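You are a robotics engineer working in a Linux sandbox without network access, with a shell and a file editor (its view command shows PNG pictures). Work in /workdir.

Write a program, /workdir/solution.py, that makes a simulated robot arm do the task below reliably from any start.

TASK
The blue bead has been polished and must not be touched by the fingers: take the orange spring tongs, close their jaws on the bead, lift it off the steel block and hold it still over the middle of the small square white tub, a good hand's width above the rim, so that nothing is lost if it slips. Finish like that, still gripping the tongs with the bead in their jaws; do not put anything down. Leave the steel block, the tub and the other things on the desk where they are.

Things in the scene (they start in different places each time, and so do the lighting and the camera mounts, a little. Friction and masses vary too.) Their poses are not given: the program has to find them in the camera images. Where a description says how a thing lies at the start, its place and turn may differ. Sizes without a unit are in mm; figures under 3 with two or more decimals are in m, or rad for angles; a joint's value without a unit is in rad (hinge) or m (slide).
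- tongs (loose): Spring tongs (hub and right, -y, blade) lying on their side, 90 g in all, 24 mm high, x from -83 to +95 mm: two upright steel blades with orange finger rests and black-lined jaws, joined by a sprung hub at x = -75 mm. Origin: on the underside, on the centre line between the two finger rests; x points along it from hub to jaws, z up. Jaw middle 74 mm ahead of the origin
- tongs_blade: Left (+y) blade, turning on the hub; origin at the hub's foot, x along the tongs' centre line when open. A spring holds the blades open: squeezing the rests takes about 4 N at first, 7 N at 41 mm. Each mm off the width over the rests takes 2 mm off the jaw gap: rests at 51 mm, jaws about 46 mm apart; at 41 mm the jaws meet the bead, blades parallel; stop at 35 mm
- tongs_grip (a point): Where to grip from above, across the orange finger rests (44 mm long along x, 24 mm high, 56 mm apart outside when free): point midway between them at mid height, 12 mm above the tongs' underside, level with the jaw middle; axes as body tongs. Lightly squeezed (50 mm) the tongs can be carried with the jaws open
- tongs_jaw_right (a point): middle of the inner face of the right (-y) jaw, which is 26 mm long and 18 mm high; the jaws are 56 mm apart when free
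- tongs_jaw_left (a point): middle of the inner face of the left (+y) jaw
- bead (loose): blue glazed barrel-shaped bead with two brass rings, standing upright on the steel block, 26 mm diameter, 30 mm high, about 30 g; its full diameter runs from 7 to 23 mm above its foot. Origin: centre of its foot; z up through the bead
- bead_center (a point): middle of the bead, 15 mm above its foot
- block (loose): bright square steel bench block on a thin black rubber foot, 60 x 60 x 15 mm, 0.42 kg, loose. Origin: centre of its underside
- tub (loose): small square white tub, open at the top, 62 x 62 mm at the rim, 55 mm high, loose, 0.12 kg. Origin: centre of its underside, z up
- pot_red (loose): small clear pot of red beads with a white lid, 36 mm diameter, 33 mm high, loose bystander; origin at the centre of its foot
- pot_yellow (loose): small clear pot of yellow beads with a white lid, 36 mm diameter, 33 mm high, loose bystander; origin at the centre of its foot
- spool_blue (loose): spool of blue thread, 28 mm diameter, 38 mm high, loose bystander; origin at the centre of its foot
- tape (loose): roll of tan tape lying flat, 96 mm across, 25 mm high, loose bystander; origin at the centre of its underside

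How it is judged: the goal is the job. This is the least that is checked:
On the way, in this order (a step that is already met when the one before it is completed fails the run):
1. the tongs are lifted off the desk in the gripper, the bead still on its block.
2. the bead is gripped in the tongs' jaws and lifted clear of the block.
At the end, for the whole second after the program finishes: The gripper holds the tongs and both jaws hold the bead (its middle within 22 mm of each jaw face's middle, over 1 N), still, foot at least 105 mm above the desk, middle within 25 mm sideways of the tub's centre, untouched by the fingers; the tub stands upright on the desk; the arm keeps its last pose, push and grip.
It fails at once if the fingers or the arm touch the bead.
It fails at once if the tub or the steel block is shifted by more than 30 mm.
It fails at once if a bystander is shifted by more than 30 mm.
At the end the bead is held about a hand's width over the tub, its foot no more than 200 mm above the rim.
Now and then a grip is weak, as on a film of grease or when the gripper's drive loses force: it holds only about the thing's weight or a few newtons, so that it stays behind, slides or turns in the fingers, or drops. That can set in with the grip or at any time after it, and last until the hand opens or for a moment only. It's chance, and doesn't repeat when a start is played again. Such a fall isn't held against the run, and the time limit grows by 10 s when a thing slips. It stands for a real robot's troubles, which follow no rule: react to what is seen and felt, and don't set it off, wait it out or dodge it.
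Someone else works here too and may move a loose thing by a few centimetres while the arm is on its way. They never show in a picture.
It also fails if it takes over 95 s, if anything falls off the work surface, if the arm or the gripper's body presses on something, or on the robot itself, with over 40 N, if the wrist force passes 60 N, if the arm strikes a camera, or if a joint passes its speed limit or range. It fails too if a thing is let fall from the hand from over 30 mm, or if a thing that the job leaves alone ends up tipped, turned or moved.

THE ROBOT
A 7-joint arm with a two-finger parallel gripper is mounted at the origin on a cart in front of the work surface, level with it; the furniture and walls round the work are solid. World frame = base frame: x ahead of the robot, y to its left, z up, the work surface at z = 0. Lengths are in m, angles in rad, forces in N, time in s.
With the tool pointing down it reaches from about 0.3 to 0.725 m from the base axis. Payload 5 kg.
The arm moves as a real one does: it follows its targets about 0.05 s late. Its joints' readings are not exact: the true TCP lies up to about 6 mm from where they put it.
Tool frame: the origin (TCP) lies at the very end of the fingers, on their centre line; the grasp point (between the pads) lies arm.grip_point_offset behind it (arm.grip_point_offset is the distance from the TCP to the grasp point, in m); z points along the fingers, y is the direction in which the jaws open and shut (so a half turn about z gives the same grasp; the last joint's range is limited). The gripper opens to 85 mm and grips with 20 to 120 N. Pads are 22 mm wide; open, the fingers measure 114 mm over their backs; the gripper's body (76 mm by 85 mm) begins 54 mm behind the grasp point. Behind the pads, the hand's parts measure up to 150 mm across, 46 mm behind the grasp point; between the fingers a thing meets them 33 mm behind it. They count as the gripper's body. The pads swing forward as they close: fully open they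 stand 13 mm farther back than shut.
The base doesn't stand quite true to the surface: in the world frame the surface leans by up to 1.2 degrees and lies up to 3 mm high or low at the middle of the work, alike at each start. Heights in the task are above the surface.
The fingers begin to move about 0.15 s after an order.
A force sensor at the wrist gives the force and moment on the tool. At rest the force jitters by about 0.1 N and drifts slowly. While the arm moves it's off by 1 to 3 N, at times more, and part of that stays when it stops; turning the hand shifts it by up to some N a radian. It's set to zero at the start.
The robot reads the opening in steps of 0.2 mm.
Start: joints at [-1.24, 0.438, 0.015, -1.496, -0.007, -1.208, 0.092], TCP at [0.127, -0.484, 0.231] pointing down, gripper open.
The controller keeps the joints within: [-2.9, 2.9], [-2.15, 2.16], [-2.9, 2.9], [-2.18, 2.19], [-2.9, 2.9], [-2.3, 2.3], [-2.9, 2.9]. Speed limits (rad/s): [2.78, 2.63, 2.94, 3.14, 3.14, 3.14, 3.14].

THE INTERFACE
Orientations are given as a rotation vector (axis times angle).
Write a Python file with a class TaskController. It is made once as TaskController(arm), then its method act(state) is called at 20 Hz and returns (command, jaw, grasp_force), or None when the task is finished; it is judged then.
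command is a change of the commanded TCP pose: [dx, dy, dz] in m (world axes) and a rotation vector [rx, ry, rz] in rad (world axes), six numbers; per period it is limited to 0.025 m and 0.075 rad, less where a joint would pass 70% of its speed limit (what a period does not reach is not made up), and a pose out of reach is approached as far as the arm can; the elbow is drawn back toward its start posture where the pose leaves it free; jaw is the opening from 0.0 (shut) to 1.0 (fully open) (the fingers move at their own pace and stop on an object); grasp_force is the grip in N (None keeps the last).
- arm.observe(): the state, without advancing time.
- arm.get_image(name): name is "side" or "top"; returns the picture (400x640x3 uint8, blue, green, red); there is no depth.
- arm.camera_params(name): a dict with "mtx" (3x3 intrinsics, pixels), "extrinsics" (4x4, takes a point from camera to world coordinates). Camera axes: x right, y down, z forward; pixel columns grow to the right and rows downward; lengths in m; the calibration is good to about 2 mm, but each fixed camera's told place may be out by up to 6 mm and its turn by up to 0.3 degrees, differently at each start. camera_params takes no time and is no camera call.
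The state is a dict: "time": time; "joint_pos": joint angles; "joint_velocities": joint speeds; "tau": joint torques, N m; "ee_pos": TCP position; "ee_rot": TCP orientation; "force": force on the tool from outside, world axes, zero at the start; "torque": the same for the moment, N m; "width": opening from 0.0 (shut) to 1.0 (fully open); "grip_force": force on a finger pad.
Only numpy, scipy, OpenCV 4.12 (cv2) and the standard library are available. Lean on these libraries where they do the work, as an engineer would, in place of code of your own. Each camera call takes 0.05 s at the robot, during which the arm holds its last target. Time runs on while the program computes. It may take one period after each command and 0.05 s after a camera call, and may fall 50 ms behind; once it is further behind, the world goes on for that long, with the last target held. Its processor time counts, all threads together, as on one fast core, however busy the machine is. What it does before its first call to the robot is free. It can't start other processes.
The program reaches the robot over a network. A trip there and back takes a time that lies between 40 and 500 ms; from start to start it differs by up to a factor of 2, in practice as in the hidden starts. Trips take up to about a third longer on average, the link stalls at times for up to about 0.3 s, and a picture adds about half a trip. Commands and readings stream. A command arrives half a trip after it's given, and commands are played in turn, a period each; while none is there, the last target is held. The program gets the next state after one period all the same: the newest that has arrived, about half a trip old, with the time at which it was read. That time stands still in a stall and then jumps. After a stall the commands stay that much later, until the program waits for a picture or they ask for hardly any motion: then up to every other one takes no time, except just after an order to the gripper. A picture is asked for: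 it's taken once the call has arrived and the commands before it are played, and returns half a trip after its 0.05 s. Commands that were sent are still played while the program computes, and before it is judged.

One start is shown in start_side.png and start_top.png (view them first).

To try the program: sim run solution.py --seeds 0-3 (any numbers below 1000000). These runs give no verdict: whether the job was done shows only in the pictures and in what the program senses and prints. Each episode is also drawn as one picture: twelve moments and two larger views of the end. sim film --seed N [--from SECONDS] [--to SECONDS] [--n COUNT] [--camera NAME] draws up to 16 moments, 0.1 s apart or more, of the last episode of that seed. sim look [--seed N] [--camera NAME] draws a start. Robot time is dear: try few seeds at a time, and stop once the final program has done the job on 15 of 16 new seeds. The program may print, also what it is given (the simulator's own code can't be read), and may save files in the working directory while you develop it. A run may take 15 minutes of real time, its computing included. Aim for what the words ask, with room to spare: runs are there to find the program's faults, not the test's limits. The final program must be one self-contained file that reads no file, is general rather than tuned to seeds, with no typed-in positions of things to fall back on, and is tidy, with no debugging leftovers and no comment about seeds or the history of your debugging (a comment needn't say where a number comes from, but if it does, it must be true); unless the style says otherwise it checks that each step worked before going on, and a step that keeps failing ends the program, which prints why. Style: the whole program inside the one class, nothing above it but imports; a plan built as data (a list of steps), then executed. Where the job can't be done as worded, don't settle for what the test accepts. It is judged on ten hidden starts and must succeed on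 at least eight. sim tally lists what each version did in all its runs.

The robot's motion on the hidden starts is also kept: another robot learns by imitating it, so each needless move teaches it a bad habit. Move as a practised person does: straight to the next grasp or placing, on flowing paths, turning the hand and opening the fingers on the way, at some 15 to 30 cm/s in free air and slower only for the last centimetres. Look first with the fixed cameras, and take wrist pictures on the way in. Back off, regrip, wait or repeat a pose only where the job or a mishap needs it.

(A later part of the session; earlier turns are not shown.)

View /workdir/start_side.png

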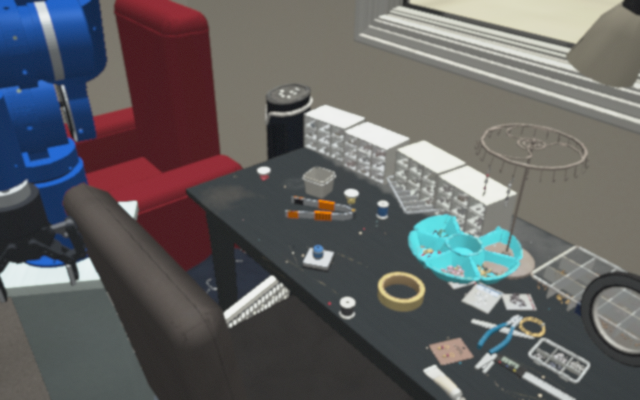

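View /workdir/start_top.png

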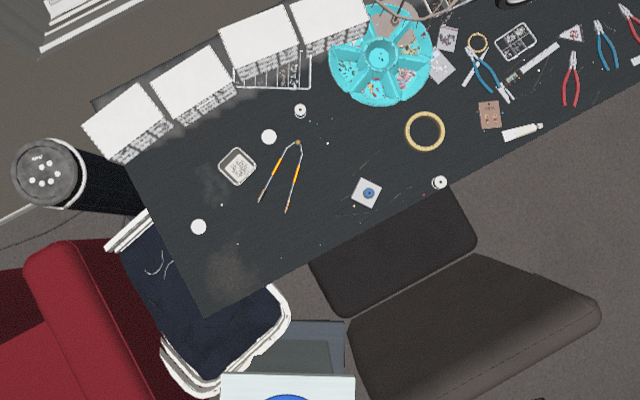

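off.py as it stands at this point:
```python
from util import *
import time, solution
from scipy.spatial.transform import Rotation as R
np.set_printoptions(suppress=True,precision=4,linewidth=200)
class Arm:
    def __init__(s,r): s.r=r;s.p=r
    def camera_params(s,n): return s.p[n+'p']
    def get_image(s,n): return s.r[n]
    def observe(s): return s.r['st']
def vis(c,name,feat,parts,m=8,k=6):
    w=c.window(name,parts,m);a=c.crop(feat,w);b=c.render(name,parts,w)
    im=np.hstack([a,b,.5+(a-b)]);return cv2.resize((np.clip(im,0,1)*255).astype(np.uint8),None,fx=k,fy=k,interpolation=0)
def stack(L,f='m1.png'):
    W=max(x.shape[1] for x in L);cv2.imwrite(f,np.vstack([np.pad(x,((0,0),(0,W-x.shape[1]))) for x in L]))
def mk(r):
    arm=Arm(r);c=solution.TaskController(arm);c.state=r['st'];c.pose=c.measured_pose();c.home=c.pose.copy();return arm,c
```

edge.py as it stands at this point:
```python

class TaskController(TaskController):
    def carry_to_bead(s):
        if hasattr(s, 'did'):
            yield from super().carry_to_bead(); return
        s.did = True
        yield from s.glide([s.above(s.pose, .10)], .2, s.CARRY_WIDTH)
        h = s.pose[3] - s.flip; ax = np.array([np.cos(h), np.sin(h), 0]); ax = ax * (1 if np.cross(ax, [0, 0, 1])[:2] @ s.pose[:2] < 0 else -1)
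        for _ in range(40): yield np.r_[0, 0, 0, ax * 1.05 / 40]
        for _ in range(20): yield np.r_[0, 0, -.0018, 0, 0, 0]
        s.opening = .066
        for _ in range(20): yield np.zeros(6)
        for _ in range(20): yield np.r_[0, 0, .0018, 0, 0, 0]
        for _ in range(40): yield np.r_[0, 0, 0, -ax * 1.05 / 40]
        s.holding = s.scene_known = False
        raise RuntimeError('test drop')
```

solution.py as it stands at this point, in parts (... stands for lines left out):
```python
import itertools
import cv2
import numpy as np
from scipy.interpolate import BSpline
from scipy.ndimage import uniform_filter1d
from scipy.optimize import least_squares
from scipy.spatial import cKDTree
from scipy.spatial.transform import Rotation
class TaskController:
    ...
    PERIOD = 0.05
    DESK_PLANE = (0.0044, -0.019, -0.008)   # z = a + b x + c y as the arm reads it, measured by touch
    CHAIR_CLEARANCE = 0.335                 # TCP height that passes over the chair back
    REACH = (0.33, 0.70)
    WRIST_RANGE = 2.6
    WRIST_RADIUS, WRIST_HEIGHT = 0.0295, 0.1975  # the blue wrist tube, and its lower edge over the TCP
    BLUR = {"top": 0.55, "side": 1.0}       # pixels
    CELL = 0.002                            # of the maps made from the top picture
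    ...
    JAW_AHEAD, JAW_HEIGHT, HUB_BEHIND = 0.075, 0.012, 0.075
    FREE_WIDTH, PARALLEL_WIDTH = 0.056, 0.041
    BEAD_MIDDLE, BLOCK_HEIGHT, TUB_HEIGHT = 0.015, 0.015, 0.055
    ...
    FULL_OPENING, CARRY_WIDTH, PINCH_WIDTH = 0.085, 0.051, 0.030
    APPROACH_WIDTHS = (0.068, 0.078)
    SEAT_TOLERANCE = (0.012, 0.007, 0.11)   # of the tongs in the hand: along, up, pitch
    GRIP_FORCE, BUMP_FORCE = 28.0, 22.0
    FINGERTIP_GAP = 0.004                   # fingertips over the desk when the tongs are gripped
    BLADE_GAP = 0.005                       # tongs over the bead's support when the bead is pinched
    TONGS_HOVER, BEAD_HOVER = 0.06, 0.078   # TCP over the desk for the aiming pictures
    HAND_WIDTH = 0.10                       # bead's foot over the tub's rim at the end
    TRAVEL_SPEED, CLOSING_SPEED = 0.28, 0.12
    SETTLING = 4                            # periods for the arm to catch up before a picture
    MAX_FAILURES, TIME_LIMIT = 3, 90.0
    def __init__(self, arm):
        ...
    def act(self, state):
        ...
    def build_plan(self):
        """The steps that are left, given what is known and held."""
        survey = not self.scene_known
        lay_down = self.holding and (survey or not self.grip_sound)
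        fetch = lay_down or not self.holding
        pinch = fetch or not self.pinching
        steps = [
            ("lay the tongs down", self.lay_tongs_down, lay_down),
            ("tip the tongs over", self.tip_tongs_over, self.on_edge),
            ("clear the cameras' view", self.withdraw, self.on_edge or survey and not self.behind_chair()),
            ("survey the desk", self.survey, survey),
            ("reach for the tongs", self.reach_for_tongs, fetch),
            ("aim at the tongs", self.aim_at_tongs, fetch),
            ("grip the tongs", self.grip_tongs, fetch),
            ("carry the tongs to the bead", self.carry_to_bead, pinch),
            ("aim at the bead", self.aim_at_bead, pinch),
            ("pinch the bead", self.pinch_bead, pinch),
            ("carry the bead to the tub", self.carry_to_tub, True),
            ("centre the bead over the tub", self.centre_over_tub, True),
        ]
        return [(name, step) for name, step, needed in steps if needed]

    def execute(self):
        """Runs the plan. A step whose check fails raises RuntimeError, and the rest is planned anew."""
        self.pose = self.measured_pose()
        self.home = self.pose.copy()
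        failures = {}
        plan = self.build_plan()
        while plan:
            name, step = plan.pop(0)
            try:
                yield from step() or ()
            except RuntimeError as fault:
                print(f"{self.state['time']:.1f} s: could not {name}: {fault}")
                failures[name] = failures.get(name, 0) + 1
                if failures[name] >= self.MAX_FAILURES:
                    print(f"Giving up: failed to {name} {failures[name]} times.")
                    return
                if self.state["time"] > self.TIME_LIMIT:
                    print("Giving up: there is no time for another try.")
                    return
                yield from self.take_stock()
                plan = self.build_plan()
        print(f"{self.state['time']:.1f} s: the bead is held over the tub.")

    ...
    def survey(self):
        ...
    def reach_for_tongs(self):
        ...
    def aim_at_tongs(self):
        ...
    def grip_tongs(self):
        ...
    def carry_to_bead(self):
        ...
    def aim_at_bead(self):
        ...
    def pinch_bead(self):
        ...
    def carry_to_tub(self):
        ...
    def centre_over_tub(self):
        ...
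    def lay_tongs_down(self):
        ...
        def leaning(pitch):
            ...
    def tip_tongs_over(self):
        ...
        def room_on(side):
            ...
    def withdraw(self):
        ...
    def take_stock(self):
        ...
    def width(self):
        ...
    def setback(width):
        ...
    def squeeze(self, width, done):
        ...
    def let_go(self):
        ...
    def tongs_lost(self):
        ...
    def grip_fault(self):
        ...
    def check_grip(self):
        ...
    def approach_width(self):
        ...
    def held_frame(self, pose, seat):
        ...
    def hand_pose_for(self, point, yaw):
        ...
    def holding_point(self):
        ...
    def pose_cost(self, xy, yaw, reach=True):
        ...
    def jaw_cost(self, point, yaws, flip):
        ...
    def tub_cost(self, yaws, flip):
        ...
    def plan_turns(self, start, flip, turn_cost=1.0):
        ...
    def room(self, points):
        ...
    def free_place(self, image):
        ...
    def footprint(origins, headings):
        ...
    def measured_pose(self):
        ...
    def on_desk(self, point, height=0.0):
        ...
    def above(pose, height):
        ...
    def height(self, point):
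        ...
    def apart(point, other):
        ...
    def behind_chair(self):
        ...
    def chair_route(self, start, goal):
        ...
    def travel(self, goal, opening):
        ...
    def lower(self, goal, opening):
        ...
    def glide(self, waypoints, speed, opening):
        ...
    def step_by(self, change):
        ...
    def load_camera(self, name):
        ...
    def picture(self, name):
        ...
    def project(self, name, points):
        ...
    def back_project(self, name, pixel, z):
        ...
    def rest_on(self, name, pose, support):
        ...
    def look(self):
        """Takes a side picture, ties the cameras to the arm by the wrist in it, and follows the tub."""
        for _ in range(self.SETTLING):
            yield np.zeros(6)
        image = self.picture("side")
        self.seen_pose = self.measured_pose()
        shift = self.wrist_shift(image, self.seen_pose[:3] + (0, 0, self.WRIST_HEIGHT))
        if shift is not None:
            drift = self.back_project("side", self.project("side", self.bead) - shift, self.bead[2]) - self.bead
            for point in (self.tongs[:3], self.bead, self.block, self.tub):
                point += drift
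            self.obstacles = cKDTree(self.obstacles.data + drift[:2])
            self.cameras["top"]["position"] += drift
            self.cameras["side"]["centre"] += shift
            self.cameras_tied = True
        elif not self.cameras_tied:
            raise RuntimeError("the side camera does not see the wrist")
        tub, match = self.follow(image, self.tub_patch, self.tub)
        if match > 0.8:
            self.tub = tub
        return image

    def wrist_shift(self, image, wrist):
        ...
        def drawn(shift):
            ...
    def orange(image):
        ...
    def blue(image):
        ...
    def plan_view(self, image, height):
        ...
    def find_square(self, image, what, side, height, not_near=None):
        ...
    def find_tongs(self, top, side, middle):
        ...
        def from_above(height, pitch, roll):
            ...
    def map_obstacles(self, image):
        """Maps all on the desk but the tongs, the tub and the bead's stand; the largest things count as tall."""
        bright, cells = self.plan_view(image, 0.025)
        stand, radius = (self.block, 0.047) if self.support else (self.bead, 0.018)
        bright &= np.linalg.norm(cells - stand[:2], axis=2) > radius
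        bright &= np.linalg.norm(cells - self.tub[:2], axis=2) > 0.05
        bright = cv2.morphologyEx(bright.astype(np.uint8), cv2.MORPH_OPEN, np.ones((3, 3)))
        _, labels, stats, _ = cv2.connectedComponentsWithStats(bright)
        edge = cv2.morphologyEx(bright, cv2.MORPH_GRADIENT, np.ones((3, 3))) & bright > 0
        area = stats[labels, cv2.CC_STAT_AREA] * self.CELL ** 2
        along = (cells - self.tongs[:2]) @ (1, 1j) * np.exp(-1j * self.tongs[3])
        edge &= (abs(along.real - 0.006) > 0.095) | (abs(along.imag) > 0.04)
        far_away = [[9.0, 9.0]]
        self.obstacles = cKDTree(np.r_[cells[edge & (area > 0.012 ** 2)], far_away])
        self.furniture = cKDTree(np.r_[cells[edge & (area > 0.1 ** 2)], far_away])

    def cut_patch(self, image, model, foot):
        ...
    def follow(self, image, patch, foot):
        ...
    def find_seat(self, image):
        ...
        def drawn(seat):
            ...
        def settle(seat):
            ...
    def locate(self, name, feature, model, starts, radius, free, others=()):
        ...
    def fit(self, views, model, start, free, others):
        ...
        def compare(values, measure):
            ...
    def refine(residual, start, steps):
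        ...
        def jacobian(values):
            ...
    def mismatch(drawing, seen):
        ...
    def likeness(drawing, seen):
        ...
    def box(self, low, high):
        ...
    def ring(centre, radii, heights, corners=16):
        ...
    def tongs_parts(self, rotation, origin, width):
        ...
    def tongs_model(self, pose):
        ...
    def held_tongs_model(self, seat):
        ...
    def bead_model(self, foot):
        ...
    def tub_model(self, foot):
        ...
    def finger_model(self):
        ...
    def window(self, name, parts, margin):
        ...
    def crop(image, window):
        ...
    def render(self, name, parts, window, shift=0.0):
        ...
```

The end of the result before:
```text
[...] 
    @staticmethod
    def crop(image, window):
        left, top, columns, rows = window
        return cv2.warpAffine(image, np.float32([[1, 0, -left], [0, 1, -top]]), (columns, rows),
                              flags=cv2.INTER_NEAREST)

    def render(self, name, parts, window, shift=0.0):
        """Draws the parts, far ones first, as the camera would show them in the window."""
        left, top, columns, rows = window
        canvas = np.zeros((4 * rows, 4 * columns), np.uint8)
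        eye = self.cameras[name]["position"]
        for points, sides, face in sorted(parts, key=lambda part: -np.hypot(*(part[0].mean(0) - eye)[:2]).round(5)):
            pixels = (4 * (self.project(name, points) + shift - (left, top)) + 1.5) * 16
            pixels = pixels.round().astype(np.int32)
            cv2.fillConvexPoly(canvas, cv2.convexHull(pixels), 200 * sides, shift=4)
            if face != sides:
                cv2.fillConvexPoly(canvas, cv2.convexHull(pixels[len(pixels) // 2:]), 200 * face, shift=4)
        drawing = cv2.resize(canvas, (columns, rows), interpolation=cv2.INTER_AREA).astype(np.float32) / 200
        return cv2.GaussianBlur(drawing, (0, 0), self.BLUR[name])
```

```bash
cd /workdir; python3 - <<'E'
s=open('/workdir/solution.py').read()
def rep(a,b):
    global s
    assert a in s,a
    s=s.replace(a,b)
rep('''        self.seen_pose = self.measured_pose()
''','''        self.seen_pose = self.measured_pose()
        if np.linalg.norm((self.seen_pose - self.pose)[:3]) > 0.005:    # a reading held up on the network
            self.seen_pose = self.pose.copy()
''')
rep("self.on_edge or survey and not self.behind_chair()","self.on_edge or (survey and not self.behind_chair())")
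rep("& bright > 0","& bright > 0")
rep("edge = cv2.morphologyEx(bright, cv2.MORPH_GRADIENT, np.ones((3, 3))) & bright > 0","edge = bright > cv2.erode(bright, np.ones((3, 3)))")
open('/workdir/solution.py','w').write(s)
s=open('edge.py').read()
s=s.replace("range(40): yield np.r_[0, 0, 0, ax * 1.05 / 40]","range(70): yield np.r_[0, 0, 0, ax * 1.35 / 70]").replace("range(40): yield np.r_[0, 0, 0, -ax * 1.05 / 40]","range(70): yield np.r_[0, 0, 0, -ax * 1.35 / 70]")
s=s.replace("        for _ in range(20): yield np.r_[0, 0, .0018, 0, 0, 0]\n","        b = np.cross(ax, [0, 0, 1]) * .002\n        for _ in range(20): yield np.r_[b, 0, 0, 0]\n        for _ in range(10): yield np.zeros(6)\n        for _ in range(20): yield np.r_[0, 0, .0018, 0, 0, 0]\n        s.pose = s.pose + np.r_[20 * b, 0]\n")
open('edge.py','w').write(s)
E
cat solution.py devtail.py edge.py > iE.py; mv data/r_* old; sim run iE.py --seeds 101 | sed 's/array//g' | grep -v -e printed: | cut -c1-200
```

```text
seed 101: ran (44.85 s, 1.58 s of it while the program computed)
  peaks (forces smoothed over 0.04 s; joint_speed as a share of its limit): {'wrist_N': 10.67, 'joint_speed': 0.2}
      0.0-1.1 survey the desk w85.1 f0.0 (([ 0.6148, -0.0608, -0.0068,  6.1111,  0.    ,  0.    ]), ([ 0.6367, -0.213 ,  0.009 ]), ([ 0.612 ,  0.29  , -0.0095])) lag [-0.  0. -0. -0.] [0.95, 0.96, 0.9
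      5.3-6.2 aim at the tongs w78.0 f0.0 [ 0.6137 -0.0624 -0.0068  6.1073  0.      0.    ] lag [ 0.1 -1.1  0.8 -0.2] [[0.5, -0.4], ('f', 0.66), 0.99]
    21.3 s: could not carry the tongs to the bead: test drop
      24.9-26.1 survey the desk w68.0 f0.0 (([ 0.622 , -0.041 , -0.0071,  5.9686,  0.    ,  0.    ]), ([ 0.6391, -0.2206,  0.009 ]), ([ 0.61  ,  0.288 , -0.0095])) lag [ 0.8 -0.4 -0.   1.4] [0.95, 0.9
      30.8-31.6 aim at the tongs w78.0 f0.0 [ 0.6218 -0.0421 -0.0071  5.9658  0.      0.    ] lag [ 0.  -0.5  0.6  0.3] [[0.1, -0.2], ('f', 0.66), 0.99]
      35.5-36.4 aim at the bead w51.0 f4.4 (([ 0.639 , -0.2207,  0.009 ]), ([-0.0014, -0.0011,  0.0275])) lag [-0.5 -1.   0.2 -1.4] [[-0.1, 0.9], ('f', 0.61), ('f', 0.96), 0.95]
      41.3-42.1 centre the bead over the tub w40.4 f28.2 (([ 0.6118,  0.2913, -0.0095]), ([-0.0021,  0.0001,  0.0796]), ([ 0.5405,  0.3133,  0.1535, -0.3173])) lag [ 0.1 -0.8  0.6 -0.7] [[-0.5, -0.1],
    42.1 s: the bead is held over the tub.
    /workdir/data/r_1799219719_3666.pkl
seed 101 drawn, picture: /workdir/pics/film_33_101.png
1 run
```

```bash
cd /workdir; python3 - <<'E'
from off import *
d=pickle.load(open('old/r_1799219461_3426.pkl','rb'));P=d['pics']
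arm,c=mk({**P[0],**P[1]});c.survey();arm.r=P[2];c.state=P[2]['st'];c.pose=c.measured_pose();list(c.look())
S=[p for p in P if 'survey' in p['tag']][2:];arm.r={**S[0],**S[1]};c.state=S[1]['st'];c.pose=c.measured_pose()
try:c.survey()
except RuntimeError as e:print(e,c.tongs,c.bead)
c.scene_known=False
plan=c.build_plan();print([n for n,_ in plan]);T=[c.pose.copy() for _ in plan[0][1]()];print(np.array(T)[-45::5]);T=[c.pose.copy() for _ in plan[1][1]()];print(np.array(T)[::8])
base=pickle.load(open('data/e1_2.pkl','rb'))['pics'][0];C=[]
for s in range(100,160):
    r=dict(base,top=cv2.imread(f'looks/top_{s}.png'),side=cv2.imread(f'looks/side_{s}.png'));arm,c=mk(r)
    lo=c.locate
    c.locate=lambda n,f,m,st,rad,*a,lo=lo:lo(n,f,m,st,max(rad,.06),*a)
    try:c.survey();C.append((c,r['side'].astype('f4')))
    except RuntimeError as e:print(s,e)
E=[];B=[]
for a,_ in C:
  for b,im in C:
    if a is b: continue
    if a.apart(a.tub,b.tub)<.04:
        t,m=b.follow(im,a.tub_patch,b.tub+[.025,-.02,0]);E.append([m,b.apart(t,b.tub)*1000])
    if a.apart(a.bead,b.bead)<.04:
        g,m=b.follow(im,a.bead_patch,b.bead+[.025,-.02,0]);t,m2=solution.TaskController.locate(b,'side',b.blue(im),b.bead_model,[g],.01,(0,1));B.append([m2,b.apart(t,b.bead)*1000])
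for X in(E,B):print(len(X),np.percentile(X,[0,5,50,95,100],axis=0).T)
E
```

```text
the tongs stand on one blade [ 0.5859 -0.0192  0.0202  5.9075 -0.0814  1.5531] [ 0.6631 -0.0174 -0.0081]
['tip the tongs over', "clear the cameras' view", 'survey the desk', 'reach for the tongs', 'aim at the tongs', 'grip the tongs', 'carry the tongs to the bead', 'aim at the bead', 'pinch the bead', 'carry the bead to the tub', 'centre the bead over the tub']
[[ 0.5962  0.0068  0.0798 -0.3757]
 [ 0.5962  0.0068  0.0784 -0.3757]
 [ 0.5962  0.0068  0.071  -0.3757]
 [ 0.5958  0.006   0.0574 -0.3757]
 [ 0.5935 -0.      0.0447 -0.3757]
 [ 0.5884 -0.013   0.0404 -0.3757]
 [ 0.5831 -0.0264  0.0397 -0.3757]
 [ 0.5793 -0.036   0.0396 -0.3757]
 [ 0.5774 -0.0408  0.0396 -0.3757]]
[[ 0.5771 -0.0415  0.0399 -0.3757]
 [ 0.5764 -0.0423  0.0795 -0.3772]
 [ 0.5494 -0.0724  0.1731 -0.4385]
 [ 0.4922 -0.135   0.241  -0.5664]
 [ 0.4247 -0.205   0.2876 -0.7118]
 [ 0.3505 -0.2778  0.3151 -0.8655]
 [ 0.2729 -0.3509  0.3286 -1.0222]
 [ 0.1944 -0.4229  0.3341 -1.1791]
 [ 0.1393 -0.4721  0.335  -1.2891]
 [ 0.1264 -0.4833  0.335  -1.3149]]
160 [[  0.5261   0.5823   0.8118   0.9453   0.9696]
 [  1.3233   3.2657  16.4227  59.6395 158.4724]]
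204 [[ 0.      0.9192  0.9794  0.9907  0.9919]
 [ 0.0172  0.0587  0.353   1.7294 97.1804]]
```

```bash
cd /workdir; cat > t4.py <<'E'
from off import *
C={}
for f in glob.glob('old/r_*')+glob.glob('data/r_*'):
    P=pickle.load(open(f,'rb'))['pics'];arm,c=mk({**P[0],**P[1]});c.survey();C[tuple(c.tub.round(2))]=(c,P[1]['side'].astype('f4'))
C=list(C.values());E=[]
for a,_ in C:
  for b,im in C:
    if a is not b and a.apart(a.tub,b.tub)<.06:
        t,m=b.follow(im,a.tub_patch,b.tub+[.025,-.02,0]);E.append([m,b.apart(t,b.tub)*1000])
print(len(C),len(E),np.percentile(E,[0,5,50,90,100],axis=0).T)
E
python3 t4.py
```

```text
19 40 [[ 0.587   0.6793  0.819   0.9191  0.958 ]
 [ 1.4213  2.1133  8.1692 15.6312 22.9319]]
```

```bash
cd /workdir; sed -n 260,630p solution.py; awk 'length>120' solution.py; python3 -m pyflakes solution.py 2>&1 | head
```

```text
        image = yield from self.look()
        self.check_grip()
        if not self.find_seat(image):
            raise RuntimeError("the tongs are not to be seen in the fingers")
        place = self.free_place(image)
        level = place + (0, 0, self.FINGERTIP_GAP + 0.002 - self.setback(self.CARRY_WIDTH), self.flip)
        lever = 0.095 if self.seat[2] > 0 else -0.083

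        def leaning(pitch):
            shift = lever * (1 - np.cos(pitch))
            return level + (shift * np.cos(place[3]), shift * np.sin(place[3]), lever * np.sin(pitch), 0)
        touch = self.above(leaning(self.seat[2]), max(-self.seat[1], 0.0) + 0.008)
        yield from self.glide([self.above(self.pose, 0.02), self.above(touch, 0.09), self.above(touch, 0.06), touch],
                              self.TRAVEL_SPEED / 2, self.opening)
        self.holding = False
        yield from self.glide([leaning(self.seat[2] / 2), level], self.CLOSING_SPEED / 2, self.CARRY_WIDTH)
        yield from self.let_go()
        self.tongs = np.r_[place, 0.0, 0.0]

    def tip_tongs_over(self):
        """Pushes the upper finger rest sideways with shut fingers, toward the side with more room."""
        self.on_edge = False
        across = np.array([-np.sin(self.tongs[3]), np.cos(self.tongs[3]), 0.0])
        middle = self.on_desk(self.tongs[:3] - np.sin(self.tongs[5]) * self.JAW_HEIGHT * across)

        def room_on(side):
            landing = self.footprint((middle + 0.04 * side * across)[None, :2], self.tongs[3:4])[0]
            return min(self.room(landing).min(), np.linalg.norm(landing - self.bead[:2], axis=1).min() - 0.013, 0.03)
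        push = across * max((1, -1), key=lambda side: room_on(side) + 0.005 * side * across[0])
        yaws = self.tongs[3] + np.pi * np.arange(-4, 4)
        yaw = yaws[np.argmin(self.pose_cost(middle, yaws, reach=False) + abs(yaws - self.pose[3]))]
        start, end = (np.r_[middle + way * push + (0, 0, 0.046), yaw] for way in (-0.04, 0.012))
        yield from self.travel(self.above(start, 0.04), 0.0)
        yield from self.glide([start, start, end], self.CLOSING_SPEED / 2, 0.0)

    def withdraw(self):
        """Goes back over the chair, from where both cameras see the whole desk."""
        lookout = np.r_[self.home[:2], self.CHAIR_CLEARANCE, self.home[3]]
        via = [self.above(self.pose, 0.06), self.above(self.pose, 0.12)] + self.chair_route(lookout, self.pose)[::-1]
        yield from self.glide(via, self.TRAVEL_SPEED, self.APPROACH_WIDTHS[0])

    def take_stock(self):
        """After a fault, feels whether the tongs and the bead are still held."""
        if not self.holding:
            return
        stayed_behind = not self.pinching and self.apart(self.measured_pose(), self.pickup) < 0.015
        for _ in range(8):
            yield np.zeros(6)
        if self.tongs_lost():
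            self.scene_known &= stayed_behind
            yield from self.let_go()
        elif self.grip_fault():
            self.scene_known &= not self.pinching
            self.grip_sound = False

    # ------------------------------------------------------------------ the grip

    def width(self):
        return self.state["width"] * self.FULL_OPENING

    @staticmethod
    def setback(width):
        """How far the fingertips stand behind the TCP at this opening."""
        return 0.013 * (width / 0.085) ** 2.4

    def squeeze(self, width, done):
        """Closes the fingers gently, and waits until the readings show it."""
        for self.opening in np.linspace(self.opening, width, 8)[1:]:
            yield np.zeros(6)
        for _ in range(30):
            if done():
                return
            yield np.zeros(6)

    def let_go(self):
        self.holding = self.pinching = False
        yield from self.squeeze(self.APPROACH_WIDTHS[0], lambda: self.width() > self.FREE_WIDTH + 0.006)

    def tongs_lost(self):
        """The tongs' spring presses on the pads whenever they are between them."""
        return self.state["grip_force"] < 0.4

    def grip_fault(self):
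        """What the fingers feel to be wrong. Of a grip known to be unsound, only its loss is news."""
        if self.tongs_lost():
            return "the tongs are not in the fingers"
        if not self.grip_sound:
            return None
        if self.pinching and not (0.0365 < self.width() < 0.047 and self.state["grip_force"] > 9.0):
            return "the jaws do not hold the bead"
        if self.width() > self.FREE_WIDTH - 0.002 or self.state["grip_force"] < 2.0:
            return "the fingers do not squeeze the tongs"
        return None

    def check_grip(self):
        if self.grip_fault():
            raise RuntimeError(self.grip_fault())

    def approach_width(self):
        """The opening for going down on the tongs: narrower where a finger passes close to something."""
        across = np.array([-np.sin(self.tongs[3]), np.cos(self.tongs[3])])
        narrow, wide = self.APPROACH_WIDTHS
        fingers, backs = (self.tongs[:2] + np.outer((1, -1), across) * (wide / 2 + out) for out in (0.005, 0.015))
        to_bead = np.linalg.norm(fingers - self.bead[:2], axis=1).min()
        if to_bead < 0.028:
            self.scene_known = False
            raise RuntimeError("the bead lies where a finger would touch it")
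        to_block = np.linalg.norm(backs - self.block[:2], axis=1).min()
        room = min(self.room(backs).min(), to_bead - 0.023, to_block - 0.036)
        return np.clip(wide - 2 * (0.02 - room), narrow, wide)

    def held_frame(self, pose, seat):
        """Rotation and origin of the tongs when the hand at this pose holds them in this seat."""
        heading = Rotation.from_euler("z", pose[3] - self.flip).as_matrix()
        pitch = Rotation.from_euler("y", seat[2]).as_matrix()
        grip_height = self.setback(self.width()) - self.FINGERTIP_GAP + self.JAW_HEIGHT
        grip = pose[:3] + heading @ (seat[0], 0.0, seat[1] + grip_height)
        rotation = heading @ pitch
        return rotation, grip - rotation[:, 2] * self.JAW_HEIGHT

    def hand_pose_for(self, point, yaw):
        """The pose that puts the middle of the jaws at this point."""
        rotation, origin = self.held_frame(np.r_[0.0, 0.0, 0.0, yaw], self.seat)
        return np.r_[point[:3] - origin - rotation @ (self.JAW_AHEAD, 0.0, self.JAW_HEIGHT), yaw]

    def holding_point(self):
        return self.tub + (0, 0, self.TUB_HEIGHT + self.HAND_WIDTH + self.BEAD_MIDDLE)

    # ------------------------------------------------------------------ choosing how to turn the hand

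    def pose_cost(self, xy, yaw, reach=True):
        """Zero where the arm reaches the pose and its last joint stays in range, large elsewhere."""
        radius = np.hypot(xy[..., 0], xy[..., 1])
        last_joint = np.arctan2(xy[..., 1], xy[..., 0]) - yaw + 0.15
        outside = abs(radius - np.clip(radius, *self.REACH)) if reach else 0.0
        return 100.0 * (abs(last_joint) > self.WRIST_RANGE) + 300.0 * outside

    def jaw_cost(self, point, yaws, flip):
        """Hand positions that put the jaws at a point, and their costs; the side camera must see the tongs."""
        ahead = np.c_[np.cos(yaws - flip), np.sin(yaws - flip)]
        hand = point[:2] - self.JAW_AHEAD * ahead
        view = point[:2] - self.cameras["side"]["position"][:2]
        end_on = abs(ahead @ view) / np.linalg.norm(view)
        return hand, self.pose_cost(hand, yaws) + 15.0 * np.maximum(end_on - 0.6, 0.0)

    def tub_cost(self, yaws, flip):
        return self.jaw_cost(self.tub, yaws, flip)[1]

    def plan_turns(self, start, flip, turn_cost=1.0):
        """Cost and yaw of the best way to put the jaws round the bead: little turning, much room."""
        yaws = start[3] + np.arange(-4.0, 4.01, 0.1)
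        hand, cost = self.jaw_cost(self.bead, yaws, flip)
        turns = abs(yaws[:, None] - yaws)
        cost += turn_cost * abs(yaws - start[3]) + (turns + self.tub_cost(yaws, flip)).min(1)

        room = self.room(self.footprint(hand, yaws - flip)).min(1)
        cost += 60.0 * np.maximum(0.035 - room, 0.0) + 1500.0 * np.maximum(0.012 - room, 0.0)
        for share in (0.2, 0.4, 0.6, 0.8):
            sweep = self.footprint(start[:2] + share * (hand - start[:2]),
                                   start[3] + share * (yaws - start[3]) - flip)
            cost += 200.0 * np.maximum(0.02 - self.furniture.query(sweep)[0].min(1), 0.0)
        return cost.min(), yaws[cost.argmin()]

    def room(self, points):
        """Distance from these points to the nearest obstacle or the tub."""
        return np.minimum(self.obstacles.query(points)[0], np.linalg.norm(points - self.tub[:2], axis=-1) - 0.04)

    def free_place(self, image):
        """Where to lay the tongs: where they lay at first, or beside it if the bead has fallen there."""
        newly_blue = np.maximum(self.blue(image) - self.surveyed_blue, 0.0)
        bead, match = self.locate("side", newly_blue, self.bead_model, [self.on_desk(self.tongs_place)], 0.16, (0, 1))
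        if match < 0.6:
            bead = self.bead
        shifts = np.array(list(itertools.product(np.arange(0.0, 0.101, 0.02), repeat=2)))    # away from the edge
        origins = self.tongs_place[:2] + shifts
        outline = self.footprint(origins, np.full(len(origins), self.tongs_place[3]))
        room = np.minimum(self.room(outline), np.linalg.norm(outline - bead[:2], axis=-1) - 0.025)
        room = np.minimum(room, np.linalg.norm(outline - self.block[:2], axis=-1) - 0.04).min(1)
        room[np.linalg.norm(origins, axis=1) > self.REACH[1]] = -1.0
        best = origins[np.argmax(np.minimum(room, 0.02) - 0.1 * np.linalg.norm(shifts, axis=1))]
        yaws = self.tongs_place[3] + self.flip + 2 * np.pi * np.arange(-3, 4)
        yaw = yaws[np.argmin(self.pose_cost(best, yaws) + abs(yaws - self.pose[3]))]
        return np.r_[self.on_desk(best), yaw - self.flip]

    @staticmethod
    def footprint(origins, headings):
        """Points round the tongs and the fingers on them, for each origin and heading."""
        half = np.array([-83, -68 + 12j, -50 + 22j, -25 + 25j, -12 + 42j, 12 + 42j, 25 + 28j,
                         50 + 29j, 72 + 31j, 95 + 32j, 0, 50]) / 1000
        points = np.exp(1j * headings)[:, None] * np.r_[half, half.conj()]
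        return origins[:, None] + np.stack([points.real, points.imag], -1)

    # ------------------------------------------------------------------ motion

    def measured_pose(self):
        x_axis = Rotation.from_rotvec(self.state["ee_rot"]).as_matrix()[:, 0]
        near = 0.0 if self.pose is None else self.pose[3]
        yaw = near + (np.arctan2(x_axis[1], x_axis[0]) - near + np.pi) % (2 * np.pi) - np.pi
        return np.r_[self.state["ee_pos"], yaw]

    def on_desk(self, point, height=0.0):
        return np.array([point[0], point[1], np.dot(self.DESK_PLANE, (1, point[0], point[1])) + height])

    @staticmethod
    def above(pose, height):
        return pose + (0, 0, height, 0)

    def height(self, point):
        return point[2] - self.on_desk(point)[2]

    @staticmethod
    def apart(point, other):
        return np.hypot(point[0] - other[0], point[1] - other[1])

    def behind_chair(self):
        return self.apart(self.pose, self.home) < 0.1

    def chair_route(self, start, goal):
        """Waypoints from behind the chair toward the desk: over its back, and well out from the robot's base."""
        poses = [start + (goal - start) * way / self.apart(start, goal) for way in (0.0, 0.08, 0.38)]
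        return [np.r_[pose[:2] * max(1.0, 0.47 / np.hypot(*pose[:2])), self.CHAIR_CLEARANCE, pose[3]]
                for pose in poses]

    def travel(self, goal, opening):
        """Free-air move: over the chair back when coming from behind it, else in a low arc."""
        start = self.pose
        if self.behind_chair():
            via = self.chair_route(start, goal) + [self.above(goal, 0.06)]
        elif self.apart(start, goal) < 0.01 and abs(goal[3] - start[3]) < 0.1:
            via = []
        else:
            via = [self.above(start, max(goal[2] + lift - start[2], 0.0)) for lift in (-0.02, 0.02)]
            via.append(self.above(goal, 0.02))
        yield from self.glide(via + [goal], self.TRAVEL_SPEED, opening)

    def lower(self, goal, opening):
        """Lines up with the goal in the upper part of the way, and ends straight down on it."""
        drop = self.pose[2] - goal[2]
        yield from self.glide([self.above(goal, share * drop) for share in (1.0, 0.7, 0.4, 0.0)],
                              self.CLOSING_SPEED, opening)

    def glide(self, waypoints, speed, opening):
        """Follows a spline shaped by the waypoints, feeling the wrist force and the grip on the way."""
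        control = np.array([self.pose] + waypoints)
        degree = min(3, len(control) - 1)
        knots = np.r_[np.zeros(degree), np.linspace(0, 1, len(control) - degree + 1), np.ones(degree)]
        path = BSpline(knots, control, degree)(np.linspace(0, 1, 400))
        pieces = np.linalg.norm(np.diff(path, axis=0) * (1, 1, 1, 0.2), axis=1) + 1e-9
        way = np.cumsum(pieces) - pieces / 2
        speeds = np.minimum(speed, np.sqrt(np.minimum(4.0 * way, 2.8 * (pieces.sum() - way)) * speed))
        times = np.r_[0, np.cumsum(pieces / speeds)]
        ticks = np.arange(-self.PERIOD, times[-1] + 3 * self.PERIOD, self.PERIOD)
        poses = np.column_stack([np.interp(ticks, times, column) for column in path.T])
        poses = uniform_filter1d(poses, 5, axis=0, mode="nearest")
        self.opening = opening
        calm = self.state["force"]
        for index, pose in enumerate(poses):
            change = pose - self.pose
            yield self.step_by(change)
            if np.linalg.norm(self.state["force"] - calm) > self.BUMP_FORCE:
                for earlier in poses[max(index - 20, 0):index][::-1]:
                    yield self.step_by(earlier - self.pose)
                self.scene_known = False
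                raise RuntimeError("the hand has met something")
            fault = self.holding and self.grip_fault()
            if fault:
                for share in (0.75, 0.5, 0.25):
                    yield self.step_by(share * change)
                raise RuntimeError(fault)

    def step_by(self, change):
        self.pose = self.pose + change
        return np.r_[change[:3], 0.0, 0.0, change[3]]

    # ------------------------------------------------------------------ cameras

    def load_camera(self, name):
        params = self.arm.camera_params(name)
        matrix, extrinsics = np.array(params["mtx"], float), np.array(params["extrinsics"], float)
        return {"focal": np.diag(matrix)[:2], "centre": matrix[:2, 2].copy(),
                "rotation": extrinsics[:3, :3], "position": extrinsics[:3, 3]}

    def picture(self, name):
        image = self.arm.get_image(name).astype(np.float32)
        self.state = self.arm.observe()
        return image

    def project(self, name, points):
        camera = self.cameras[name]
        local = (np.asarray(points)[..., :3] - camera["position"]) @ camera["rotation"]
        return local[..., :2] / local[..., 2:] * camera["focal"] + camera["centre"]

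    def back_project(self, name, pixel, z):
        camera = self.cameras[name]
        ray = camera["rotation"] @ np.r_[(pixel - camera["centre"]) / camera["focal"], 1.0]
        return camera["position"] + ray * (z - camera["position"][2]) / ray[2]

    def rest_on(self, name, pose, support):
        """Slides a thing along the line of sight until its origin is this high over the desk."""
        pixel, pose = self.project(name, pose), pose.copy()
        for _ in range(2):
            pose[:3] = self.back_project(name, pixel, self.on_desk(pose, support)[2])
        return pose

    def look(self):
        """Takes a side picture, ties the cameras to the arm by the wrist in it, and follows the tub."""
        for _ in range(self.SETTLING):
            yield np.zeros(6)
        image = self.picture("side")
        self.seen_pose = self.measured_pose()
        if np.linalg.norm((self.seen_pose - self.pose)[:3]) > 0.005:    # a reading held up on the network
            self.seen_pose = self.pose.copy()
        shift = self.wrist_shift(image, self.seen_pose[:3] + (0, 0, self.WRIST_HEIGHT))
        if shift is not None:
            drift = self.back_project("side", self.project("side", self.bead) - shift, self.bead[2]) - self.bead
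            for point in (self.tongs[:3], self.bead, self.block, self.tub):
                point += drift
            self.obstacles = cKDTree(self.obstacles.data + drift[:2])
            self.cameras["top"]["position"] += drift
            self.cameras["side"]["centre"] += shift
            self.cameras_tied = True
        elif not self.cameras_tied:
            raise RuntimeError("the side camera does not see the wrist")
        tub, match = self.follow(image, self.tub_patch, self.tub)
        if match > 0.8:
            self.tub = tub
        return image

    def wrist_shift(self, image, wrist):
        """Pixels by which the lower end of the wrist tube appears off its place, or None if it is not seen."""
        tube = [(self.ring(wrist, self.WRIST_RADIUS, (0.0, 0.08)), 1.0, 1.0)]
        u, v = self.project("side", wrist).round().astype(int)
        if v < 16:
            return None
        window = (u - 26, v - 16, 52, 38)
        tint = self.crop(image[..., 0] - image[..., 1], window)
        seen = np.clip(tint / max(0.8 * np.percentile(tint, 85), 20.0), 0.0, 1.0)

        def drawn(shift):
            return np.minimum(self.render("side", tube, window, shift) / 0.8, 1.0)
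        shift = self.refine(lambda shift: (drawn(shift) - seen).ravel(), np.zeros(2), np.full(2, 0.5))
        return shift if self.likeness(drawn(shift), seen) > 0.9 else None

    # ------------------------------------------------------------------ finding things

    @staticmethod
    def orange(image):
        blue, green, red = cv2.split(image)
        return np.clip(np.minimum(red - green, green - blue) / 100.0, 0.0, 1.1)

    @staticmethod
    def blue(image):
        """High on the bead's sky blue, low on turquoise and on the arm's deeper blue."""
        blue, green, red = cv2.split(image)
        low, high = green - red, blue - green
        return np.clip((np.minimum(low, high) - 0.4 * abs(low - high)) / 50.0, 0.0, 1.1)

    def plan_view(self, image, height):
        """What stands out from the dark desk, as a map at this height, and the xy of the map's cells."""
        x, y = np.meshgrid(np.arange(0.25, 0.92, self.CELL), np.arange(-0.42, 0.52, self.CELL), indexing="ij")
        z = self.DESK_PLANE[0] + self.DESK_PLANE[1] * x + self.DESK_PLANE[2] * y + height
        pixels = self.project("top", np.dstack([x, y, z])).astype(np.float32)
        value = cv2.remap(image.max(2), pixels, None, cv2.INTER_LINEAR)
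        return value > np.median(value) + 35, np.dstack([x, y])

    def find_square(self, image, what, side, height, not_near=None):
        """Foot of the bright square of this side, seen at this height, that has dark desk round it."""
        bright, cells = self.plan_view(image, height)
        solid = cv2.morphologyEx(bright.astype(np.float32), cv2.MORPH_CLOSE, np.ones((3, 3)))
        scores = np.zeros_like(solid)
        for degrees in range(0, 90, 10):
```

```bash
cd /workdir; python3 - <<'E'
s=open('/workdir/solution.py').read()
def rep(a,b):
    global s
    assert a in s,a
    s=s.replace(a,b)
rep('''        """Closes the fingers gently, and waits until the readings show it."""
        for self.opening in np.linspace(self.opening, width, 8)[1:]:
''','''        """Moves the fingers gently to this opening, and waits until the readings show it."""
        for opening in np.linspace(self.opening, width, 8)[1:]:
            self.opening = opening
''')
s=s.replace("self.squeeze(","self.move_fingers(").replace("def squeeze(","def move_fingers(")
rep('["grip_force"] > 9.0','["grip_force"] > 11.0')
rep('''        print(f"{self.state['time']:.1f} s: the bead is held over the tub.")''','''        print(f"{self.state['time']:.1f} s: the bead is held over the tub "
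              f"(grip {1000 * self.width():.1f} mm, {self.state['grip_force']:.0f} N).")''')
open('/workdir/solution.py','w').write(s)
E
awk 'length>120' solution.py; sim run solution.py --seeds 200-207 | grep -v printed:
```

```text
seed 200: ran (17.8 s, 0.52 s of it while the program computed)
  peaks (forces smoothed over 0.04 s; joint_speed as a share of its limit): {'wrist_N': 10.62, 'joint_speed': 0.42}
    16.4 s: the bead is held over the tub (grip 40.0 mm, 28 N).
seed 201: ran (17.33 s, 0.51 s of it while the program computed)
  peaks (forces smoothed over 0.04 s; joint_speed as a share of its limit): {'wrist_N': 11.46, 'joint_speed': 0.4}
    15.9 s: the bead is held over the tub (grip 40.0 mm, 28 N).
seed 202: ran (18.1 s, 0.5 s of it while the program computed)
  peaks (forces smoothed over 0.04 s; joint_speed as a share of its limit): {'wrist_N': 10.08, 'joint_speed': 0.39}
    16.6 s: the bead is held over the tub (grip 40.0 mm, 28 N).
seed 203: ran (16.73 s, 0.49 s of it while the program computed)
  peaks (forces smoothed over 0.04 s; joint_speed as a share of its limit): {'wrist_N': 9.02, 'joint_speed': 0.18}; upsets: ['tongs was moved 23 mm at 4.7 s']
    15.3 s: the bead is held over the tub (grip 40.4 mm, 29 N).
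seed 204: ran (16.75 s, 0.47 s of it while the program computed)
  peaks (forces smoothed over 0.04 s; joint_speed as a share of its limit): {'wrist_N': 9.94, 'joint_speed': 0.3}
    15.3 s: the bead is held over the tub (grip 40.0 mm, 28 N).
seed 205: ran (17.29 s, 0.48 s of it while the program computed)
  peaks (forces smoothed over 0.04 s; joint_speed as a share of its limit): {'wrist_N': 10.27, 'joint_speed': 0.3}; upsets: ['tongs was moved 21 mm at 4.3 s']
    15.9 s: the bead is held over the tub (grip 40.2 mm, 29 N).
seed 206: ran (18.07 s, 0.51 s of it while the program computed)
  peaks (forces smoothed over 0.04 s; joint_speed as a share of its limit): {'wrist_N': 10.84, 'joint_speed': 0.27}; upsets: ['tongs was moved 22 mm at 5.0 s']
    16.6 s: the bead is held over the tub (grip 40.0 mm, 28 N).
seed 207: ran (19.4 s, 0.49 s of it while the program computed)
  peaks (forces smoothed over 0.04 s; joint_speed as a share of its limit): {'wrist_N': 11.85, 'joint_speed': 0.37}; upsets: ['tongs was moved 16 mm at 5.0 s']
    17.9 s: the bead is held over the tub (grip 40.0 mm, 28 N).
seed 200 drawn, picture: /workdir/pics/film_41_200.png
seed 201 drawn, picture: /workdir/pics/film_41_201.png
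seed 202 drawn, picture: /workdir/pics/film_41_202.png
seed 203 drawn, picture: /workdir/pics/film_41_203.png
seed 204 drawn, picture: /workdir/pics/film_41_204.png
seed 205 drawn, picture: /workdir/pics/film_41_205.png
seed 206 drawn, picture: /workdir/pics/film_41_206.png
seed 207 drawn, picture: /workdir/pics/film_41_207.png
8 run
```

```bash
cd /workdir; sim run solution.py --seeds 208-215 | grep -v -e printed: -e drawn; python3 - <<'E'
import cv2,glob,numpy as np
L=[cv2.imread(glob.glob(f'pics/film_*_{s}.png')[0])[735:1065,740:1120] for s in range(200,216)]
L=[cv2.resize(x,None,fx=1.25,fy=1.25,interpolation=cv2.INTER_CUBIC) for x in L]
cv2.imwrite('m1.png',np.vstack([np.hstack(L[i:i+4]) for i in range(0,16,4)]))
E
sim tally | tail -4
```

View /workdir/m1.png

```text
seed 208: ran (17.47 s, 0.51 s of it while the program computed)
  peaks (forces smoothed over 0.04 s; joint_speed as a share of its limit): {'wrist_N': 10.84, 'joint_speed': 0.21}
    16.0 s: the bead is held over the tub (grip 40.4 mm, 29 N).
seed 209: ran (16.59 s, 0.46 s of it while the program computed)
  peaks (forces smoothed over 0.04 s; joint_speed as a share of its limit): {'wrist_N': 11.51, 'joint_speed': 0.2}
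    15.2 s: the bead is held over the tub (grip 40.2 mm, 29 N).
seed 210: ran (18.63 s, 0.47 s of it while the program computed)
  peaks (forces smoothed over 0.04 s; joint_speed as a share of its limit): {'wrist_N': 11.7, 'joint_speed': 0.41}; upsets: ['tongs was moved 23 mm at 5.0 s']
    17.1 s: the bead is held over the tub (grip 39.7 mm, 28 N).
seed 211: ran (19.02 s, 0.47 s of it while the program computed)
  peaks (forces smoothed over 0.04 s; joint_speed as a share of its limit): {'wrist_N': 10.05, 'joint_speed': 0.44}; upsets: ['tongs was moved 22 mm at 5.3 s']
    17.5 s: the bead is held over the tub (grip 40.2 mm, 28 N).
seed 212: ran (17.43 s, 0.5 s of it while the program computed)
  peaks (forces smoothed over 0.04 s; joint_speed as a share of its limit): {'wrist_N': 10.44, 'joint_speed': 0.18}
    16.0 s: the bead is held over the tub (grip 40.0 mm, 28 N).
seed 213: ran (17.67 s, 0.49 s of it while the program computed)
  peaks (forces smoothed over 0.04 s; joint_speed as a share of its limit): {'wrist_N': 10.98, 'joint_speed': 0.42}
    16.2 s: the bead is held over the tub (grip 40.0 mm, 28 N).
seed 214: ran (19.32 s, 0.49 s of it while the program computed)
  peaks (forces smoothed over 0.04 s; joint_speed as a share of its limit): {'wrist_N': 8.76, 'joint_speed': 0.39}; upsets: ['tongs was moved 24 mm at 4.9 s']
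    17.8 s: the bead is held over the tub (grip 40.0 mm, 28 N).
seed 215: ran (19.58 s, 0.47 s of it while the program computed)
  peaks (forces smoothed over 0.04 s; joint_speed as a share of its limit): {'wrist_N': 9.8, 'joint_speed': 0.42}; upsets: ['tongs was moved 25 mm at 5.3 s']
    18.1 s: the bead is held over the tub (grip 40.0 mm, 29 N).
8 run
version 14, iC.py: 4 runs, on seeds 13-16; peak wrist force 12 N, highest fall 123 mm, largest shift of a thing to be left alone 6 mm
version 15, iE.py: 2 runs, on seeds 100-101; peak wrist force 24 N, highest fall 12 mm, largest shift of a thing to be left alone 0 mm
version 16, iE.py: 1 runs, on seeds 101; peak wrist force 11 N, highest fall 19 mm, largest shift of a thing to be left alone 10 mm
version 17, solution.py as it stands: 16 runs, on seeds 200-215; peak wrist force 12 N, highest fall 0 mm, largest shift of a thing to be left alone 0 mm
```

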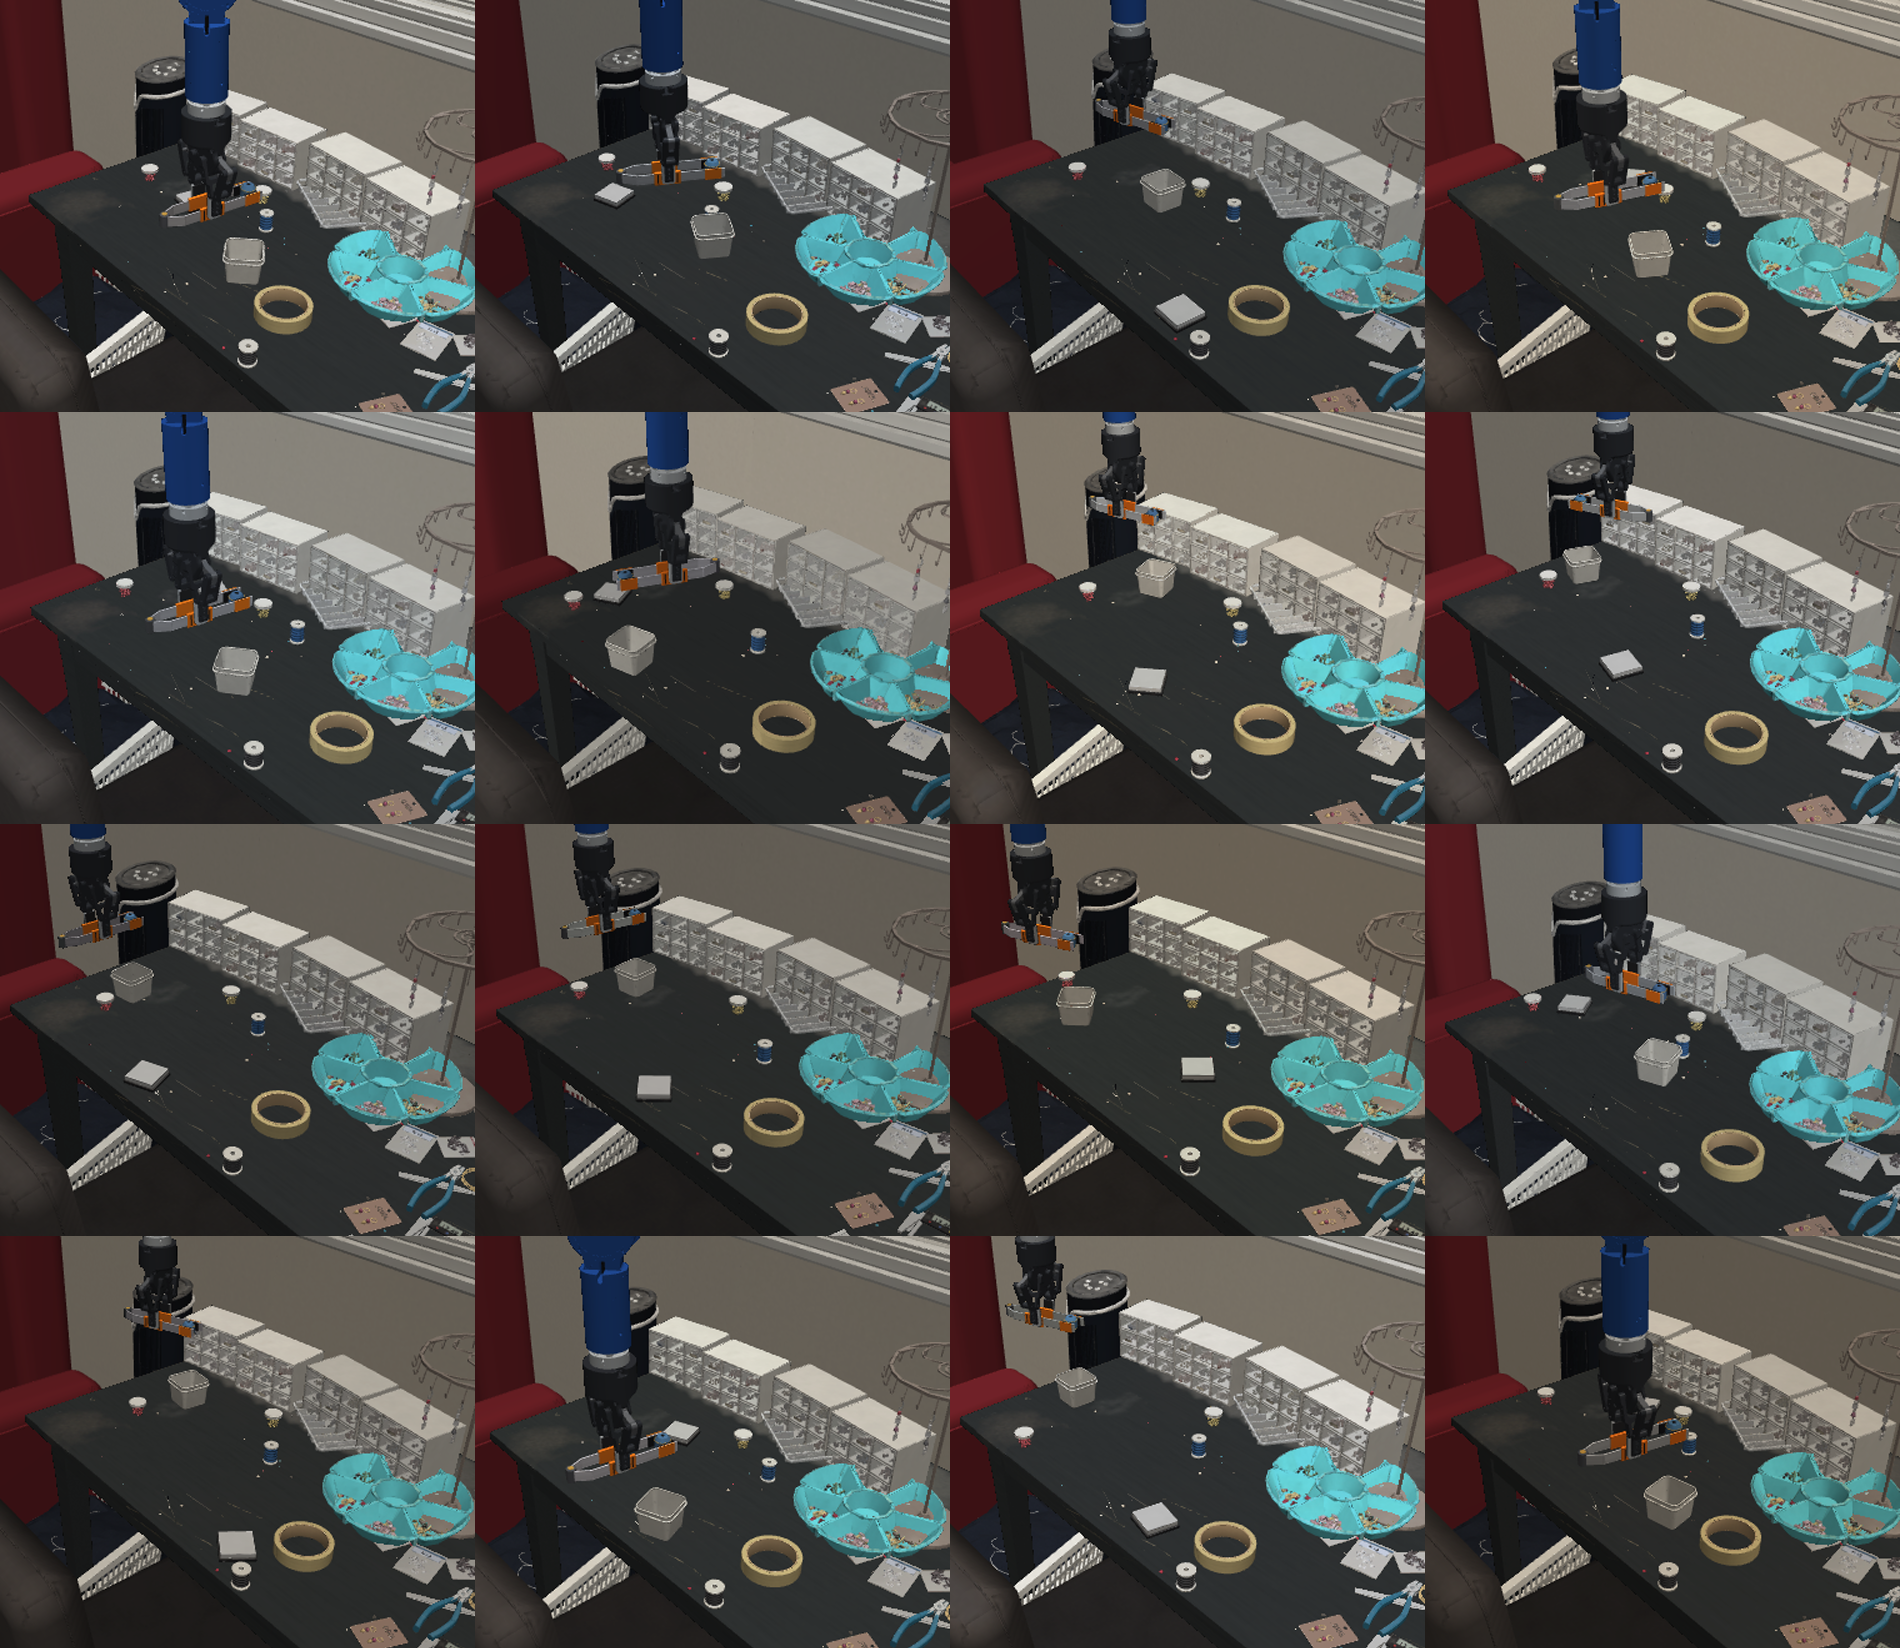

